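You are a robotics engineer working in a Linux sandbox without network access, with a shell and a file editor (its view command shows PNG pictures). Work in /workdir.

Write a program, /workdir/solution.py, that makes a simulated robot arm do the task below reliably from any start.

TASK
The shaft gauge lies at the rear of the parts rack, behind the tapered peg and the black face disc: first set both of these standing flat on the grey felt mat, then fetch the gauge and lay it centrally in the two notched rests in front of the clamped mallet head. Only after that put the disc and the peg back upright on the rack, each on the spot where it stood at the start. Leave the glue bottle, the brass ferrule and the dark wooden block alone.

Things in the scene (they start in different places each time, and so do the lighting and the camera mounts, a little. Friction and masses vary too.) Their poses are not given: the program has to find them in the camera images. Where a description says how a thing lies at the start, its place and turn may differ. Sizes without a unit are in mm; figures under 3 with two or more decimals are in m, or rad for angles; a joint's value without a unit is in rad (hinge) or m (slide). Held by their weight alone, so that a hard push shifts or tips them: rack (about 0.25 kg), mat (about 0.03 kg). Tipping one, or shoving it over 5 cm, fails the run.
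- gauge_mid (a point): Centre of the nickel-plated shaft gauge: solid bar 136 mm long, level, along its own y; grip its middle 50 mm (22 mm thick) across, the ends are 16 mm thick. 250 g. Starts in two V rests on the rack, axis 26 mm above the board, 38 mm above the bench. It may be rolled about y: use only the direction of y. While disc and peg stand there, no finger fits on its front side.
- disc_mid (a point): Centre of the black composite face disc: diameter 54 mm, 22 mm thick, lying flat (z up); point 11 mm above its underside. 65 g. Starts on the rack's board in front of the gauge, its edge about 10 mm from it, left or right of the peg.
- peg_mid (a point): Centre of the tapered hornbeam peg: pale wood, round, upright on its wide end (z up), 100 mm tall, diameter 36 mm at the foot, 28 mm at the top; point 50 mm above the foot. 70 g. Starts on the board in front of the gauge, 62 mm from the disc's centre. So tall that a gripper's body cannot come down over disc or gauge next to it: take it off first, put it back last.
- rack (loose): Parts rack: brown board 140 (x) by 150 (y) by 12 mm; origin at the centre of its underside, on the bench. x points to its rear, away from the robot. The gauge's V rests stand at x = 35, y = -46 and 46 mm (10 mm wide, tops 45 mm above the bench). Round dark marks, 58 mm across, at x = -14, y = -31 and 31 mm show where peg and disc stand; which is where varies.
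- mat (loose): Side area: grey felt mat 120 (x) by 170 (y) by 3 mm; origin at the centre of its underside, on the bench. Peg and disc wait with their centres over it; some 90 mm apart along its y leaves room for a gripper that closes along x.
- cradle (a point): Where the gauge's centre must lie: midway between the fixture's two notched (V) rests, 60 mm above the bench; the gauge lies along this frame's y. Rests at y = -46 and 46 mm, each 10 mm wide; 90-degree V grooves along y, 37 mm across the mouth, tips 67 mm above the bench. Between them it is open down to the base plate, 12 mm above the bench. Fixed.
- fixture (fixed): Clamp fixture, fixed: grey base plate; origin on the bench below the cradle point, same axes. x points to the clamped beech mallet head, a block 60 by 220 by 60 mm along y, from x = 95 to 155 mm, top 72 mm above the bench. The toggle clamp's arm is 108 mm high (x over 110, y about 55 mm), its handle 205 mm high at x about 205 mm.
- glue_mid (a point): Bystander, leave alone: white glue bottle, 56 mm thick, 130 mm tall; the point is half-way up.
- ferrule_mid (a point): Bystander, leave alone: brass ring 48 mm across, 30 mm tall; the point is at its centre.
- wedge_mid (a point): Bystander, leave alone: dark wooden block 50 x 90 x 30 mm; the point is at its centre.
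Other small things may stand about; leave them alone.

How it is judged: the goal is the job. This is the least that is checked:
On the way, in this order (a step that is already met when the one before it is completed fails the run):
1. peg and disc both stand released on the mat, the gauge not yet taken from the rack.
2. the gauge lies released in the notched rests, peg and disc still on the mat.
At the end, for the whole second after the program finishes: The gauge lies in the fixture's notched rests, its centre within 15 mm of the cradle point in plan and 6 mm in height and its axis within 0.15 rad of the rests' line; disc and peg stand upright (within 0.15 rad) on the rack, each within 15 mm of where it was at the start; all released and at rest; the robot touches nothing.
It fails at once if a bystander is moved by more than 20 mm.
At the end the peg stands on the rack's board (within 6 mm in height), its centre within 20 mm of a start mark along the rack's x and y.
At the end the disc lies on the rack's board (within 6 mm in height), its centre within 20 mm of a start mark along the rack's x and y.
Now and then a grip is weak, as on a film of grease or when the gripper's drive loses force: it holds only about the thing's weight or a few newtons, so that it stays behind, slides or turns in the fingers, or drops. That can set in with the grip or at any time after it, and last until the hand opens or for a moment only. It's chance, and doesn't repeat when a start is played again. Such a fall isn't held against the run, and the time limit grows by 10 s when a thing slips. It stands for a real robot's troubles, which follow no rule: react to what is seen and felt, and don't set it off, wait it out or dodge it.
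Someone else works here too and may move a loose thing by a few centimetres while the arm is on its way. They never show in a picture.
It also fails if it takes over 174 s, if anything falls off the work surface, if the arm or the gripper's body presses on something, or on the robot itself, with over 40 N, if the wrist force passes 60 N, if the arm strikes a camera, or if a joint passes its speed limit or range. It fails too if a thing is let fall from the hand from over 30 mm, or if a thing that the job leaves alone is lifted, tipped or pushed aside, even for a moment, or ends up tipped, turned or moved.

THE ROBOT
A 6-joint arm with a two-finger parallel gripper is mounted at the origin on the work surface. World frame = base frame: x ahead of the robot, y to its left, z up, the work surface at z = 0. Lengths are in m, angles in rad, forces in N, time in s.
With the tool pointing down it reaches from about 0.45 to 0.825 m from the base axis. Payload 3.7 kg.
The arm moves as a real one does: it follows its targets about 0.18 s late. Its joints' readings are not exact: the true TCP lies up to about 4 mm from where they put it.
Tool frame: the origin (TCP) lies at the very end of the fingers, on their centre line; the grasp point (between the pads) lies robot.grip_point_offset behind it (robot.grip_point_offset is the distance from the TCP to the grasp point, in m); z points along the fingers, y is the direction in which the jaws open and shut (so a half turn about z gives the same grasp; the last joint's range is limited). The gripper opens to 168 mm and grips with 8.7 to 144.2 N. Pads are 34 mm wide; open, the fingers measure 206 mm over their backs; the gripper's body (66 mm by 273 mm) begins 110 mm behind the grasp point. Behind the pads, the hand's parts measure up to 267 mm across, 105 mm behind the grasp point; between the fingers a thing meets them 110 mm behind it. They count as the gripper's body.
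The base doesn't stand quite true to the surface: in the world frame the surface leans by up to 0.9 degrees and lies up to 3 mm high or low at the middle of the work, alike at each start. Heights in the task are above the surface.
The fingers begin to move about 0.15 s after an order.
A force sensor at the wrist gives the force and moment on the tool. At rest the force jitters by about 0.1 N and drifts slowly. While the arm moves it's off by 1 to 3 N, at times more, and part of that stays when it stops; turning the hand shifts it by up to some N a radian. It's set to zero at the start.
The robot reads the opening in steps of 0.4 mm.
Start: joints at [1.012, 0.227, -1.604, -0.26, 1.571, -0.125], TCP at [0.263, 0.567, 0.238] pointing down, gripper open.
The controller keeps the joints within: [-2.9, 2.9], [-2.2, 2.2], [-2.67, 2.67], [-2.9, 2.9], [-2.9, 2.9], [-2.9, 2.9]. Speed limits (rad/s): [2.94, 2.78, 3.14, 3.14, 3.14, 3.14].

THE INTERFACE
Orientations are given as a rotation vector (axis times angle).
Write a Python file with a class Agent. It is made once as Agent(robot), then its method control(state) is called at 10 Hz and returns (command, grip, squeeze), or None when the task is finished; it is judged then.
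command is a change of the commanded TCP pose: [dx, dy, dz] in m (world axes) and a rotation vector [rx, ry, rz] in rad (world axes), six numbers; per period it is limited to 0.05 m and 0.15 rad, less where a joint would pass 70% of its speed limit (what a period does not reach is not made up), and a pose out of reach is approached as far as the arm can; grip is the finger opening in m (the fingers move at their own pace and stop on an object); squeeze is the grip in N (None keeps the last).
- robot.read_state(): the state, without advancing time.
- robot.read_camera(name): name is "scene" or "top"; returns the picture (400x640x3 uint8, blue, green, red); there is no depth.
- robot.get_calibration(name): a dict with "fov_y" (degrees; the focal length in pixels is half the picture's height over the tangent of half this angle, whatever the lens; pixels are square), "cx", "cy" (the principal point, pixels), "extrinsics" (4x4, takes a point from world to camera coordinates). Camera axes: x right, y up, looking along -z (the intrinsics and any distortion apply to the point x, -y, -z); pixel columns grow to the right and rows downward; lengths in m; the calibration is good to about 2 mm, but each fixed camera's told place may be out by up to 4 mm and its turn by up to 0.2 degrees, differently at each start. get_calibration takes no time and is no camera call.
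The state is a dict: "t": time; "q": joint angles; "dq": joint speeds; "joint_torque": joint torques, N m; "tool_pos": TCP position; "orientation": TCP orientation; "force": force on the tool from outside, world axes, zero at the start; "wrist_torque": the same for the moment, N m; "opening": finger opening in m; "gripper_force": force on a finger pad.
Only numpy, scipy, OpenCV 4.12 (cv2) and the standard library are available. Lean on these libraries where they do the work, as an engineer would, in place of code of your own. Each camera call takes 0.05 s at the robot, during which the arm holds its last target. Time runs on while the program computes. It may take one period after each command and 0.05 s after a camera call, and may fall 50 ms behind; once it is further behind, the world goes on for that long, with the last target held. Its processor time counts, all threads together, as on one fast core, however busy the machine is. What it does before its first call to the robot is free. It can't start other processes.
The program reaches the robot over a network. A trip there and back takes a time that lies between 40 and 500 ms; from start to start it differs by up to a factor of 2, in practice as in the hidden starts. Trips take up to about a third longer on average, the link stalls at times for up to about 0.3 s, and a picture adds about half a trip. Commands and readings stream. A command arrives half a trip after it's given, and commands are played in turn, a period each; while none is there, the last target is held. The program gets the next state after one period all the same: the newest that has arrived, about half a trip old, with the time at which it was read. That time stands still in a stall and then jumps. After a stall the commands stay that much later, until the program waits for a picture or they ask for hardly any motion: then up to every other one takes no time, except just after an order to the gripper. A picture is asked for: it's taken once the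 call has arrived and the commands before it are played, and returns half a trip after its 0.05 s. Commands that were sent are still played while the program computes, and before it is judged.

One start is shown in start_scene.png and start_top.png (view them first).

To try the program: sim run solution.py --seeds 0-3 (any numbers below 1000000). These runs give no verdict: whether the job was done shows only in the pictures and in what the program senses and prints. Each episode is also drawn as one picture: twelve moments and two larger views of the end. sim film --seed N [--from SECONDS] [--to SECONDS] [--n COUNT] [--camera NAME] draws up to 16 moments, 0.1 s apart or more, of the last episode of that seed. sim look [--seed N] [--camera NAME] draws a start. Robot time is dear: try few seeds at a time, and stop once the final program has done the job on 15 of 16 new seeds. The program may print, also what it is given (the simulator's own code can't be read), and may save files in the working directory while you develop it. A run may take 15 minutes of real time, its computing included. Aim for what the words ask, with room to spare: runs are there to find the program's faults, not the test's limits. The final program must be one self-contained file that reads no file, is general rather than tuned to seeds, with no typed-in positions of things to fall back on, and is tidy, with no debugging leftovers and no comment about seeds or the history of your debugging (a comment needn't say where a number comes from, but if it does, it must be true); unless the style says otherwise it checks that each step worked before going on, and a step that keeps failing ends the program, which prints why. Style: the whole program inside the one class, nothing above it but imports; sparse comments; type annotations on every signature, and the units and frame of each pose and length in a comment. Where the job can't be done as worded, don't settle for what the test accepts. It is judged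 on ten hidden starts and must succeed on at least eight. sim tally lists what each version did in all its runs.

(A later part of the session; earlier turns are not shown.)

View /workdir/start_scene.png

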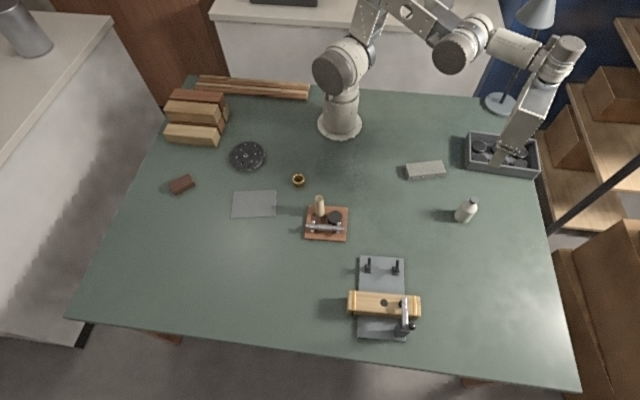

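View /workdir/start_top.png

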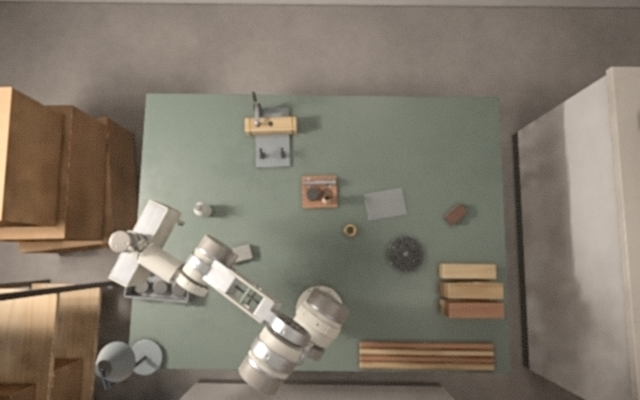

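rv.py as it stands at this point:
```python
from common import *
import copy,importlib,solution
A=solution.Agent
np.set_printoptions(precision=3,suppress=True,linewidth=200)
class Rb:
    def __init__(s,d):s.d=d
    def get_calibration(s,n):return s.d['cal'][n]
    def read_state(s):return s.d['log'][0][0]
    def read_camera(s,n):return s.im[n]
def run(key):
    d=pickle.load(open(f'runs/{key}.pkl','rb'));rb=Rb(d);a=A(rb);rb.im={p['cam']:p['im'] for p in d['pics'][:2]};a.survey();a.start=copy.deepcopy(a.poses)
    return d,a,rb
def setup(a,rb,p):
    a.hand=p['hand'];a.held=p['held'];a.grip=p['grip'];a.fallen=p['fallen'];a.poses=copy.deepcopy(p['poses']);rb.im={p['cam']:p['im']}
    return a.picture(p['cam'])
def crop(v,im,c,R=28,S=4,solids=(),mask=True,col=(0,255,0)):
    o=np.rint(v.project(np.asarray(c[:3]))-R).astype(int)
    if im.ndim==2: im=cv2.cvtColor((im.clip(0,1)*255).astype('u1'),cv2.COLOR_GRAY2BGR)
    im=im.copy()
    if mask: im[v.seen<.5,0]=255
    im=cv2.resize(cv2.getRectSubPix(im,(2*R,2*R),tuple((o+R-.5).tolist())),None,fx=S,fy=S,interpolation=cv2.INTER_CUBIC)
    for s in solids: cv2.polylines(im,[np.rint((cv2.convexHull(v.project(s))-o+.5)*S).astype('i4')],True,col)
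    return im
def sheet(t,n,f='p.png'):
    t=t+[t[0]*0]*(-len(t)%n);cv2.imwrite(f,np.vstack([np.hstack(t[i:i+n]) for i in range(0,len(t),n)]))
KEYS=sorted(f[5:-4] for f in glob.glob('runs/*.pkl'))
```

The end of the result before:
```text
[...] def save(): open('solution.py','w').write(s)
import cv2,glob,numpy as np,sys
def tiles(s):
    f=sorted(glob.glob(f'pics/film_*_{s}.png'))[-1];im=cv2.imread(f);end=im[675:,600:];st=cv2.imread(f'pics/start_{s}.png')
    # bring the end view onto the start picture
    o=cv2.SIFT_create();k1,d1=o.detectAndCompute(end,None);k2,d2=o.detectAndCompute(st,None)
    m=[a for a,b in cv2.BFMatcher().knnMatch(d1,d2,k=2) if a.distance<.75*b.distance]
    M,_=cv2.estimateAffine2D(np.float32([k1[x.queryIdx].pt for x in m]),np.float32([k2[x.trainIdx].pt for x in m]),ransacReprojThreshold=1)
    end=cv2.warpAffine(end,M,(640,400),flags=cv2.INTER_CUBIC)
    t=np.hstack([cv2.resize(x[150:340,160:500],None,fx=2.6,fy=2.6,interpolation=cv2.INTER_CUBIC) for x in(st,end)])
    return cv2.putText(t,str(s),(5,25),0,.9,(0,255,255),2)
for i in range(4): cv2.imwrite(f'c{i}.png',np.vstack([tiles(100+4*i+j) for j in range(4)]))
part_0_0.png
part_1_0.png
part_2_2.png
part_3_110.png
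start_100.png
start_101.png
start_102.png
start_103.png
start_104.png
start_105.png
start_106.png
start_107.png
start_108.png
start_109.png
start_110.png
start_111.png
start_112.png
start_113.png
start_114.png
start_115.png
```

```bash
cd /workdir && sed -n 268,460p solution.py
```

```bash
cd /workdir && sed -n 460,640p solution.py; sim film --seed 4 --from 78 --to 88 --n 16 --camera scene; python3 -c "
from rv import *
d,a,rb=run('33601')
for st,h,g,held in d['log']:
    if 66<st['t']<86: print(round(st['t'],1),h,round(st['opening'],4),np.round(st['force'],1),held)
" | awk 'NR%3==0'
```

```text
        focal = 200 / np.tan(np.radians(calibration["fov_y"]) / 2)
        lens = np.array([[focal, 0, -calibration["cx"]], [0, -focal, -calibration["cy"]], [0, 0, -1]])
        to_world = np.vstack([np.c_[self.lean.as_matrix(), self.origin], (0, 0, 0, 1)])
        return lens @ np.asarray(calibration["extrinsics"])[:3] @ to_world

    def picture(self, name: str) -> View:
        view = self.View(self.robot.read_camera(name), self.cameras[name])
        return view.without(self.robot_solids(self.hand))

    def tint(self, view: View, name: str) -> None:
        bases = [self.solids(base)[0] for base in ("rack", "mat", "fixture")]
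        view.add_part_colours(*bases, self.first[name])

    def shape(self, name: str) -> str:
        return "fallen peg" if name == "peg" and self.fallen else name

    def solids(self, *names: str) -> list[np.ndarray]:
        """Vertices (m) of those of the named things whose place is known."""
        return [self.placed(self.poses[name], vertices) for name in names if name in self.poses
                for vertices in [v for _, v in self.SHAPES[self.shape(name)]] + self.FITTINGS.get(name, [])]

    def distractions(self, name: str) -> list[np.ndarray]:
        """Solids that could cover the named thing or be taken for it."""
        if name not in self.PARTS:
            return self.solids("fixture", "peg")
        others = self.solids(*(part for part in self.PARTS if part != name)) + self.solids("fixture")[1:]
        return others + (self.solids("rack")[1:] if name != "peg" else [])

    def refine(self, views: list[View], shape: str, pose: np.ndarray) -> np.ndarray:
        """Fits a pose's place in plan, and its yaw unless the thing is round, to the edges."""
        axes = np.diag([0.003, 0.003, 0, 0.05])[[0, 1] if shape in ("peg", "disc") else [0, 1, 3]]
        simplex = np.vstack([np.zeros(len(axes)), np.eye(len(axes))])
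        best = minimize(lambda x: -sum(view.edge_fit(shape, pose + x @ axes) for view in views),
                        simplex[0], method="Nelder-Mead",
                        options={"initial_simplex": simplex, "xatol": 0.08, "fatol": 0.002, "maxfev": 90})
        return pose + best.x @ axes

    def survey(self) -> None:
        """Finds everything at the start and brings the two cameras into agreement."""
        scene, top = self.picture("scene"), self.picture("top")
        gaps = []
        for name in ("fixture", "rack", "mat"):
            known = self.solids(*self.poses)
            view, other = scene.without(known), top.without(known)
            contrast, pose = view.search_bench(name, 0, np.linspace(-0.6, 0.6, 7))
            if contrast < self.FOUND:
                raise self.Failure(f"cannot find the {name}")
            self.poses[name] = pose = self.refine([view], name, pose)
            second = self.refine([other], name, other.match(name, pose, 0.02)[1])
            gaps.append(second[:3] - pose[:3])
            pose[3] = (2 * pose[3] + second[3]) / 3
        gap = np.median(gaps, axis=0)  # m
        self.origin += 0.4 * gap
        self.cameras["top"][:, 3] += self.cameras["top"][:, :3] @ gap
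        self.first = {"scene": scene, "top": top}
        for name, view in self.first.items():
            self.tint(view, name)

        rack = self.poses["rack"]
        self.poses["gauge"] = self.target("gauge", "rack")
        marks = [np.append(self.placed(rack, (self.MARK[0], y, 0.012)), 0)
                 for y in (self.MARK[1], -self.MARK[1])]
        for part in ("peg", "disc"):
            view = scene.without(self.distractions(part) if part == "disc" else [])
            contrast, pose = view.search(part, marks, 0.028)
            if contrast < self.FOUND:
                raise self.Failure(f"cannot find the {part} on the rack")
            self.poses[part] = self.refine([view], part, pose)
            home = self.local(rack, self.poses[part])
            # A part that starts at the very rim of its mark goes back a little further in.
            mark = np.array([self.MARK[0], np.copysign(self.MARK[1], home[1]), 0.012])
            self.homes[part] = mark + np.clip(home - mark, -0.014, 0.014)
        self.map_bystanders([scene, top])

    def map_bystanders(self, views: list[View]) -> None:
        self.poses.pop("bottle", None)
        views = [view.without(self.solids(*self.poses)) for view in views]
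        for view in views:
            contrast, pose = view.search_bench("bottle", 0, [0])
            if contrast > 1.2 * self.FOUND:
                self.poses["bottle"] = pose
                break
        cells = self.cells()
        tinted = [cv2.remap(np.hypot(view.red, view.blue) * view.seen, view.project(cells + (0, 0, 0.015)),
                            None, cv2.INTER_LINEAR) > 0.08 for view in views]
        both = np.logical_and(*tinted).astype(np.float32)
        self.clutter = 0.035 * cv2.morphologyEx(both, cv2.MORPH_OPEN, np.ones((4, 4)))

    def look(self) -> Steps[View]:
        """Follows the loose things; a part that is not seen where it should be counts as lost."""
        yield from self.settle(0.006)
        view = self.picture("scene")
        for name in ("rack", "mat"):
            self.follow_base(view, name)
        self.tint(view, "scene")
        for part in self.PARTS:
            if part == "gauge" and self.seated("fixture"):
                if not self.rests_covered(view):
                    del self.poses[part]
            elif part in self.poses:
                self.follow_part(view, part)
        return view

    def follow_base(self, view: View, name: str) -> None:
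        old = self.poses[name]
        solid = self.solids(name)[0]
        gain = 1.04 if view.share_seen(solid) > 0.995 else 1.4
        view = view.without(self.distractions(name))
        if view.share_seen(solid) < 0.3:
            return
        contrast, new = view.search(name, [old + (0, 0, 0, turn) for turn in (0, -0.2, 0.2)], 0.06)
        new = self.refine([view], name, new)
        if contrast < self.FOUND or view.edge_fit(name, new) < gain * view.edge_fit(name, old):
            return
        for part in self.PARTS:
            if (pose := self.poses.get(part)) is not None and self.over(name, pose, 0):
                yaw = pose[3] + new[3] - old[3]
                self.poses[part] = np.append(self.placed(new, self.local(old, pose)), yaw)
        self.poses[name] = new

    def follow_part(self, view: View, part: str) -> None:
        old, shape, solid = self.poses[part], self.shape(part), self.solids(part)[0]
        unhidden = view.share_seen(solid) > 0.9
        view = view.without(self.distractions(part))
        if view.share_seen(solid) < 0.55:
            return
        here, _ = view.match(shape, old, 0.005)
        there, new = view.match(shape, old, 0.06)
        moved = (there > max(1.5 * self.FOUND, 1.25 * here) and self.apart(new, old) > 0.009
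                 and not (part == "gauge" and self.seated("rack")))
        if moved and shape in ("peg", "disc"):
            self.poses[part] = view.at_level(new, self.floor(new))
            self.measure(view, part)
        elif unhidden and (moved or here < 0.7 * self.FOUND):
            del self.poses[part]

    def measure(self, view: View, part: str) -> None:
        """Sharpens the pose of a standing part, or of the gauge along the fixture's rests."""
        view, pose = view.without(self.distractions(part)), self.poses[part]
        if part == "gauge":
            slid = [np.append(self.placed(pose, (0, y, 0)), pose[3]) for y in np.arange(-0.03, 0.031, 0.002)]
            self.poses[part] = max(slid, key=lambda p: view.edge_fit(part, p) - 2 * self.apart(p, pose))
            return
        contrast, pose = view.match(part, pose, 0.01)
        self.poses[part] = self.refine([view], part, pose)
        if part == "peg":
            lying = [view.at_level(pose + (0, 0, 0.05, yaw), 0.02) for yaw in np.arange(0, np.pi, 0.26)]
            if view.search("fallen peg", lying, 0.04)[0] > contrast + 0.04:
                del self.poses[part]

    def rests_covered(self, view: View) -> bool:
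        """False if either of the fixture's dark rests is seen as bare as it was at the start."""
        cradle, patch = self.target("gauge", "fixture"), 0.005 * self.box(-1, 1, -1, 1, 0, 0)
        rests = [self.placed(cradle, patch + (0, y, 0)) for y in (-0.046, 0.046)]
        return all(view.share_seen(rest) < 0.9 or cv2.mean(view.colours["new"], view.mask(rest))[0] > 0.2
                   for rest in rests)

    def find(self, part: str, views: list[View]) -> None:
        """Searches the whole bench for a part, in the scene and the top view."""
        scene, fresh = views[0], copy.copy(views[0])
        fresh.colours = {name: np.maximum(fit - self.first["scene"].colours[name], 0)
                         for name, fit in scene.colours.items()}
        found = []
        for shape in ("peg", "fallen peg") if part == "peg" else (part,):
            lying = shape in ("fallen peg", "gauge")
            yaws = np.arange(-np.pi / 2, np.pi / 2, np.pi / 14) if lying else [0]
            flips = (0, np.pi) if shape == "fallen peg" else [0]
            z = 0.015 * lying
            on_rack = [(*self.poses["rack"][:2], 0.012 + z, yaw) for yaw in yaws]
            for _, seen in (fresh.search_bench(shape, z, yaws), scene.search(shape, on_rack, 0.06)):
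                for _ in range(2):
                    seen = self.refine([scene], shape, scene.match(shape, seen, 0.02)[1])
                rest = self.floor(seen) + lying * self.WIDTH[part] / 2
                for lift, flip in product((0, 0.015, 0.03, 0.045), flips):  # m, it may lie on something
                    pose = self.refine(views, shape, scene.at_level(seen, rest + lift) + (0, 0, 0, flip))
                    found.append((sum(view.edge_fit(shape, pose) for view in views) - 4 * lift, shape, pose))
        _, shape, pose = max(found, key=lambda f: f[0])
        if np.mean([view.match(shape, pose, 0.008)[0] for view in views]) < self.FOUND:
            raise self.Setback(f"cannot see the {part}")
        self.poses[part] = pose
        if part == "peg":
            self.fallen = shape == "fallen peg"
        if part == "gauge" and self.seated("rack"):
            self.poses[part] = self.target(part, "rack")

    def recover(self, part: str) -> Steps[None]:
        """Moves the arm out of both cameras' sight to find a lost part."""
        side = -np.sign(self.hand[1]) or 1
        yield from self.travel(self.parking * (1, side, 1, side, 0))
        views = [(yield from self.look()), self.picture("top")]
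        self.tint(views[1], "top")
        if part == "gauge" and self.rests_covered(views[0]):
            self.poses[part] = self.target(part, "fixture")
```

```text
            self.poses[part] = self.target(part, "fixture")
            self.measure(views[0], part)
        else:
            self.find(part, [view.without(self.distractions(part)) for view in views])
        self.map_bystanders(views)
        self.report(f"found the {self.shape(part)} at {self.poses[part].round(3)}")

    def calibrate(self, taken: np.ndarray, left: np.ndarray, seen: np.ndarray) -> None:
        """Corrects the camera-to-hand offset from where a part is seen after the hand has left it."""
        miss = seen[:2] - left[:2]  # m
        if np.linalg.norm(miss) > 0.016:
            return
        # The jaws centre a part only along their axis; across it the part keeps its offset.
        before, after = (np.array([np.cos(hand[3]), np.sin(hand[3])]) for hand in (taken, left))
        effect = np.outer(after, before) - np.eye(2)
        gain = self.doubt @ effect.T @ np.linalg.inv(effect @ self.doubt @ effect.T + np.eye(2) * 0.0025**2)
        shift = gain @ miss
        self.doubt += np.eye(2) * 0.0015**2 - gain @ effect @ self.doubt
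        self.origin += self.lean.apply(np.append(shift, 0))
        self.hand[:2] -= shift

    # Geometry

    def over(self, name: str, pose: np.ndarray, margin: float) -> bool:
        """Whether a pose lies over the named thing's base, at least `margin` (m) from its rim."""
        base, point = self.SHAPES[name][0][1][:, :2], self.local(self.poses[name], pose)[:2]
        return bool(np.all(point > base.min(axis=0) + margin) and np.all(point < base.max(axis=0) - margin))

    def floor(self, pose: np.ndarray) -> float:
        """The height (m) of the flat surface under a pose."""
        return max([self.SHAPES[name][0][1][:, 2].max() for name in ("rack", "mat", "fixture")
                    if self.over(name, pose, 0)], default=0.0)

    def cells(self) -> np.ndarray:
        x0, x1, y0, y1 = self.AREA
        grid = np.meshgrid(np.arange(x0, x1, self.CELL), np.arange(y0, y1, self.CELL), 0.0)
        return np.stack(grid, axis=-1)[:, :, 0]

    def obstacles(self, ignore: str | None = None) -> np.ndarray:
        """Points (m) on the tops of everything on the bench."""
        points, heights = self.cells(), self.clutter.copy()
        for solid in self.solids(*(name for name in self.poses if name != ignore)):
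            hull = cv2.convexHull(np.rint((solid[:, :2] - self.AREA[::2]) / self.CELL).astype(np.int32))
            heights = np.maximum(heights, cv2.fillConvexPoly(np.zeros_like(heights), hull, solid[:, 2].max()))
        points[..., 2] = heights
        return points[heights > 0]

    @staticmethod
    def attitude(hand: np.ndarray) -> Rotation:
        return Rotation.from_euler("ZYX", [hand[3], -hand[4], np.pi])

    def hand_boxes(self, opening: float) -> list[np.ndarray]:
        """Fingers, body and wrist, m in the tool frame."""
        half = opening / 2
        return [self.box(-0.017, 0.017, half, half + 0.019, -0.12, 0),
                self.box(-0.017, 0.017, -half - 0.019, -half, -0.12, 0),
                self.box(-0.033, 0.033, -0.137, 0.137, -0.225, -0.116),
                self.box(-0.04, 0.04, -0.04, 0.04, -0.36, -0.22)]

    def arm(self, hand: np.ndarray) -> tuple[np.ndarray, bool]:
        """Shoulder, elbow and both wrist joints (m) for a hand pose, and whether it is in reach."""
        pointing = self.attitude(hand).apply((0, 0, 1))
        outer = hand[:3] - self.TOOL * pointing
        heading = np.arctan2(outer[1], outer[0]) - np.arcsin(self.OFFSET / max(np.hypot(*outer[:2]), 0.1))
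        sideways = np.array([-np.sin(heading), np.cos(heading), 0])
        link = np.cross(pointing, sideways)
        inner = outer - self.WRIST * link / np.linalg.norm(link)
        shoulder = self.OFFSET * sideways + (0, 0, self.SHOULDER)
        span = np.linalg.norm(inner - shoulder)
        bend = np.sqrt(max(self.LIMB**2 - span**2 / 4, 0)) * np.cross(inner - shoulder, sideways) / span
        in_reach = (0.17 < span < 0.645 and inner[2] > 0.15 and np.hypot(*inner[:2]) > 0.15
                    and abs(hand[3] - heading) < 2.7)
        return np.array([shoulder, (shoulder + inner) / 2 + bend, inner, outer]), bool(in_reach)

    def robot_solids(self, hand: np.ndarray) -> list[np.ndarray]:
        """Vertices (m) of solids that enclose the robot and what it holds."""
        boxes = self.hand_boxes(self.WIDTH[self.held] if self.held else self.grip)
        if self.held:
            x, z = {"peg": (0.02, 0.07), "disc": (0.028, 0.015), "gauge": (0.07, 0.005)}[self.held]  # m
            boxes.append(self.box(-x, x, -0.028, 0.028, -0.045, z))
        cube = self.box(-1, 1, -1, 1, -1, 1)
        links = [np.vstack([a + size * cube, b + size * cube])
                 for (a, b), size in zip(pairwise(self.arm(hand)[0]), (0.1, 0.07, 0.045))]
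        return [self.attitude(hand).apply(box) + hand[:3] for box in boxes] + links

    def room(self, hand: np.ndarray, opening: float, obstacles: np.ndarray) -> float:
        """The least distance (m) from hand and wrist to what they could strike; negative on a hit."""
        joints, in_reach = self.arm(hand)
        if not (in_reach and self.arm(hand + (0, 0, 0.12, 0, 0))[1]):
            return -1.0
        lowest = hand[2] - 0.017 * abs(np.sin(hand[4]))
        near = obstacles[(obstacles[:, 2] > lowest - 0.003)
                         & (np.linalg.norm(obstacles[:, :2] - hand[:2], axis=1) < 0.2 + abs(hand[4]) / 2)]
        if not len(near):
            return 1.0
        points = self.attitude(hand).inv().apply(near - hand[:3])
        gaps = [np.maximum(box[0] - points, points - box[-1]).max(axis=1).min()
                for box in self.hand_boxes(opening)]
        wrist = np.linspace(joints[2], joints[3], 5)[:, None]
        return min(*gaps, np.linalg.norm(near - wrist, axis=2).min() - 0.07)

    def choose(self, part: str, hands: list[np.ndarray]) -> np.ndarray:
        """The first hand pose with ample room, or else the one with most."""
        obstacles, rooms = self.obstacles(part), []
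        for hand in hands:
            rooms.append(self.room(hand, self.JAWS[part], obstacles))
            if rooms[-1] > 0.012:
                break
        if max(rooms) < -0.002:
            raise self.Setback(f"no room for the hand around the {part}")
        return hands[np.argmax(rooms)]

    def hands_for(self, part: str, pose: np.ndarray, wish: float = 0.0) -> list[np.ndarray]:
        """Upright hand poses that hold a part at `pose`, those nearest the yaw `wish` first."""
        z = max(pose[2] + self.GRIP_HEIGHT[part], self.floor(pose) + 0.005)
        if part == "gauge":
            yaws = pose[3] + np.pi * np.arange(-2.5, 2)
        else:
            yaws = self.poses["rack"][3] + np.pi / 24 * np.arange(-18, 19)
        yaws = sorted(yaws, key=lambda yaw: self.askew(yaw, wish) + 0.05 * abs(yaw - self.hand[3]))
        return [np.array([*pose[:2], z, yaw, 0]) for yaw in yaws if abs(yaw) < 2.1]

    def plan_grasp(self, part: str) -> np.ndarray:
        if part not in self.poses:
            raise self.Setback(f"the {part} is not where it was")
        pose = self.poses[part]
        if self.shape(part) != "fallen peg":
            return self.choose(part, self.hands_for(part, pose))
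        # Taken aslant from its top end, the peg can be swung upright in one go.
        at = self.placed(pose, (self.GRIP_HEIGHT[part] - 0.05, 0, 0.001))
        hands = [np.array([*at, pose[3] + turns * np.pi, tilt if turns % 2 else -tilt])
                 for tilt in (0.75, 0.6, 0.45, 0) for turns in range(-3, 3)]
        return self.choose(part, [hand - (0, 0, 0 if hand[4] else 0.01, 0, 0) for hand in hands])

    def plan_release(self, part: str, goal: str) -> np.ndarray:
        target = self.target(part, goal)
        if self.shape(part) != "fallen peg":
            # A quarter turn between grasp and release shows the camera's offset along both axes.
            turn = goal == "mat" and self.doubt.diagonal().max() > 0.004**2
            return self.choose(part, self.hands_for(part, target, self.grasp[3] + np.pi / 2 if turn else 0))
        if self.grasp[4]:
            tilt = self.grasp[4] - np.copysign(np.pi / 2 + 0.04, self.grasp[4])
            return self.choose(part, self.slanted([target, *self.free_spots()], self.GRIP_HEIGHT[part], tilt))
        # No slanted grasp was possible, so the peg is laid down where one is.
        obstacles = self.obstacles()
        hands = self.slanted(self.free_spots(), 0.006, 0)
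        hands.sort(key=lambda hand: -min(self.room(hand + (0, 0, 0.01, 0, tilt), self.JAWS[part], obstacles)
                                         for tilt in (-0.6, 0.6)))
        return self.choose(part, hands)

    def free_spots(self) -> list[np.ndarray]:
        """Points (m) on the bench well within reach, the most open first."""
        spots = np.array([(r * np.cos(turn), r * np.sin(turn), 0)
                          for r, turn in product(np.linspace(0.52, 0.68, 5), np.linspace(-0.7, 0.7, 15))])
        gaps, _ = KDTree(self.obstacles()[:, :2]).query(spots[:, :2])
        return list(spots[np.argsort(-gaps)[:12]])

    def slanted(self, spots: list[np.ndarray], height: float, tilt: float) -> list[np.ndarray]:
        """Hand poses `height` (m) above the spots, tilted across the arm's plane, where that is freest."""
        hands = []
        for (x, y, z, *_), side in product(spots, (1, -1)):
            lateral = self.OFFSET + side * self.TOOL * np.sin(tilt)
            heading = np.arctan2(y, x) - np.arcsin(np.clip(lateral / np.hypot(x, y), -1, 1))
            hands.append(np.array([x, y, z + height, heading + side * np.pi / 2, tilt]))
        return hands

    def target(self, part: str, goal: str) -> np.ndarray:
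        """The pose a part is to take."""
        base = self.poses[goal]
        if goal != "mat":
            spot = self.SEATS[goal] if part == "gauge" else self.homes[part]
            return np.append(self.placed(base, spot), base[3])
        ends = [np.append(self.placed(base, (0, y, 0.003)), 0) for y in (self.MAT_SPOT, -self.MAT_SPOT)]
        other = self.poses.get("peg" if part == "disc" else "disc")
        if other is not None and self.over("mat", other, -0.02):
            return max(ends, key=lambda end: self.apart(end, other))
        # The disc is gripped low, so it gets the roomier end.
        obstacles = self.obstacles(part)
        ends.sort(key=lambda end: sum(self.room(hand, self.JAWS["disc"], obstacles) > 0.014
                                      for hand in self.hands_for("disc", end)[::3]))
        return ends[part == "disc"]
picture: /workdir/pics/part_4_4.png
66.3 [ 0.468 -0.363  0.142  0.049  0.   ] 0.0535 [ 0.7  2.1 -2.4] disc
66.6 [ 0.468 -0.363  0.208  0.049  0.   ] 0.0535 [-0.   1.6 -1.3] disc
66.9 [ 0.468 -0.363  0.247  0.049  0.   ] 0.0535 [-0.2  1.1 -1. ] disc
67.2 [ 0.475 -0.354  0.25   0.049  0.   ] 0.0535 [0.2 0.8 0.3] disc
67.5 [ 0.505 -0.313  0.25   0.049  0.   ] 0.0535 [-0.7  1.1 -1.5] disc
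67.8 [ 0.548 -0.239  0.25   0.049  0.   ] 0.0535 [ 0.1  0.3 -0.5] disc
68.1 [ 0.587 -0.138  0.25   0.049  0.   ] 0.0535 [-0.5  0.9 -2.3] disc
68.4 [ 0.608 -0.018  0.25   0.049  0.   ] 0.0535 [ 0.4  0.2 -1.3] disc
68.7 [0.604 0.107 0.25  0.049 0.   ] 0.0535 [0.3 2.3 2.5] disc
69.0 [0.578 0.221 0.25  0.049 0.   ] 0.0535 [2.5 1.2 0.7] disc
69.3 [0.54  0.311 0.25  0.049 0.   ] 0.0535 [ 0.2  1.3 -0.3] disc
69.6 [0.505 0.369 0.25  0.049 0.   ] 0.0535 [ 0.9 -0.  -1.1] disc
69.9 [0.491 0.39  0.25  0.049 0.   ] 0.0535 [-0.2  2.7 -1.3] disc
70.2 [0.492 0.389 0.246 0.049 0.   ] 0.0535 [-0.2  1.7 -0.9] disc
70.7 [0.507 0.383 0.195 0.049 0.   ] 0.0535 [0.  0.9 1.1] disc
71.0 [0.526 0.373 0.128 0.049 0.   ] 0.0535 [0.8 2.  1.1] disc
71.3 [0.535 0.368 0.095 0.049 0.   ] 0.0535 [ 0.3 -0.  -1.8] disc
71.6 [0.535 0.368 0.091 0.049 0.   ] 0.0535 [ 0.6  1.3 -1.6] disc
71.9 [0.535 0.368 0.058 0.049 0.   ] 0.0535 [-0.3  1.6  0.7] disc
72.2 [0.535 0.368 0.054 0.049 0.   ] 0.0535 [-0.   1.  -1.4] disc
72.7 [0.535 0.368 0.048 0.049 0.   ] 0.0535 [ 0.5  1.5 -0.3] disc
73.0 [0.535 0.368 0.039 0.049 0.   ] 0.0535 [-0.3  0.4  3.9] disc
73.3 [0.535 0.368 0.031 0.049 0.   ] 0.0535 [-2.2  1.5  3.7] disc
73.6 [0.535 0.368 0.027 0.049 0.   ] 0.0539 [-2.1  1.3  3.8] disc
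73.9 [0.535 0.368 0.032 0.049 0.   ] 0.0539 [-6.6 -1.8 21.5] disc
74.2 [0.535 0.368 0.073 0.049 0.   ] 0.0539 [-0.1  1.5 -1.2] disc
74.5 [0.535 0.368 0.14  0.049 0.   ] 0.0539 [ 0.3  0.8 -2.5] disc
74.8 [0.535 0.368 0.206 0.049 0.   ] 0.0539 [-0.8  0.9  0.1] disc
75.1 [0.535 0.368 0.247 0.049 0.   ] 0.0539 [0.2 1.3 1.9] disc
75.4 [0.545 0.356 0.25  0.078 0.   ] 0.0539 [-0.4  0.6 -0.8] disc
75.6 [0.585 0.294 0.25  0.209 0.   ] 0.0539 [0.1 1.8 1.1] disc
76.0 [0.633 0.193 0.25  0.408 0.   ] 0.0539 [-1.8  2.9 -0.3] disc
76.3 [0.665 0.071 0.25  0.628 0.   ] 0.0539 [ 0.5  0.3 -1.2] disc
76.6 [ 0.674 -0.042  0.25   0.826  0.   ] 0.0539 [-0.2  0.6  0.2] disc
76.9 [ 0.669 -0.118  0.25   0.958  0.   ] 0.0539 [ 0.3 -0.6  0.4] disc
77.2 [ 0.666 -0.135  0.25   0.987  0.009] 0.0539 [-0.3 -0.6 -1.8] disc
77.5 [ 0.666 -0.135  0.25   0.987  0.119] 0.0539 [-0.1 -2.   0.6] disc
77.8 [ 0.666 -0.135  0.25   0.987  0.3  ] 0.0539 [ 0.6  1.2 -0.5] disc
78.1 [ 0.666 -0.135  0.25   0.987  0.481] 0.0539 [ 0.1  0.6 -0.4] disc
78.4 [ 0.666 -0.135  0.25   0.987  0.591] 0.0539 [-0.5  0.6 -2. ] disc
78.7 [ 0.666 -0.135  0.25   0.987  0.6  ] 0.0539 [ 0.1 -0.6 -1.7] disc
79.0 [ 0.666 -0.135  0.242  0.987  0.6  ] 0.0539 [ 0.5  0.  -1.6] disc
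79.3 [ 0.666 -0.135  0.206  0.987  0.6  ] 0.0539 [ 1.1  0.  -0.1] disc
79.6 [ 0.666 -0.135  0.154  0.987  0.6  ] 0.0539 [ 1.  -0.3 -1.2] disc
79.9 [ 0.666 -0.135  0.103  0.987  0.6  ] 0.0539 [ 0.4 -0.8 -1.7] disc
80.2 [ 0.666 -0.135  0.067  0.987  0.6  ] 0.0539 [-0.5  0.4 -1.7] disc
80.5 [ 0.666 -0.135  0.059  0.987  0.6  ] 0.0539 [-0.7  0.6 -3.2] disc
80.8 [ 0.666 -0.135  0.056  0.987  0.6  ] 0.0539 [-0.1 -0.3 -1.8] disc
81.1 [ 0.666 -0.135  0.047  0.987  0.6  ] 0.0539 [ 0.2  0.4 -0.5] disc
81.4 [ 0.666 -0.135  0.038  0.987  0.6  ] 0.0539 [-0.1  0.8 -1. ] disc
81.7 [ 0.666 -0.135  0.033  0.987  0.6  ] 0.0539 [ 0.4 -0.1 -0.6] disc
82.0 [ 0.666 -0.135  0.03   0.987  0.6  ] 0.0539 [ 0.2  0.2 -1.3] disc
82.3 [ 0.666 -0.135  0.028  0.987  0.6  ] 0.0539 [ 0.2  0.2 -1.4] disc
82.6 [ 0.666 -0.135  0.027  0.987  0.6  ] 0.0539 [ 0.4  0.3 -1.5] disc
82.9 [ 0.666 -0.135  0.026  0.987  0.6  ] 0.0539 [-0.1  0.3 -1.4] disc
83.2 [ 0.666 -0.135  0.025  0.987  0.6  ] 0.0539 [ 0.   0.4 -1.7] disc
83.5 [ 0.666 -0.135  0.025  0.987  0.6  ] 0.0539 [-0.4  0.2  1.9] disc
83.8 [ 0.666 -0.135  0.025  0.987  0.6  ] 0.0539 [-2.   0.3  6.3] None
84.1 [ 0.666 -0.135  0.025  0.987  0.6  ] 0.064 [-0.2  0.5 -0.4] None
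84.4 [ 0.666 -0.135  0.025  0.987  0.6  ] 0.0789 [ 0.4  0.3 -0.4] None
84.7 [ 0.666 -0.135  0.025  0.987  0.6  ] 0.0842 [ 0.4  0.3 -0.5] None
85.0 [ 0.666 -0.135  0.025  0.987  0.6  ] 0.0838 [ 0.2  0.3 -0.4] None
85.3 [ 0.666 -0.135  0.038  0.987  0.6  ] 0.0838 [ 0.3  0.3 -0.4] None
85.6 [ 0.666 -0.135  0.093  0.987  0.6  ] 0.0842 [ 0.4  0.1 -2.2] None
85.9 [ 0.666 -0.135  0.162  0.987  0.6  ] 0.0842 [ 0.4  0.2 -3.1] None
```

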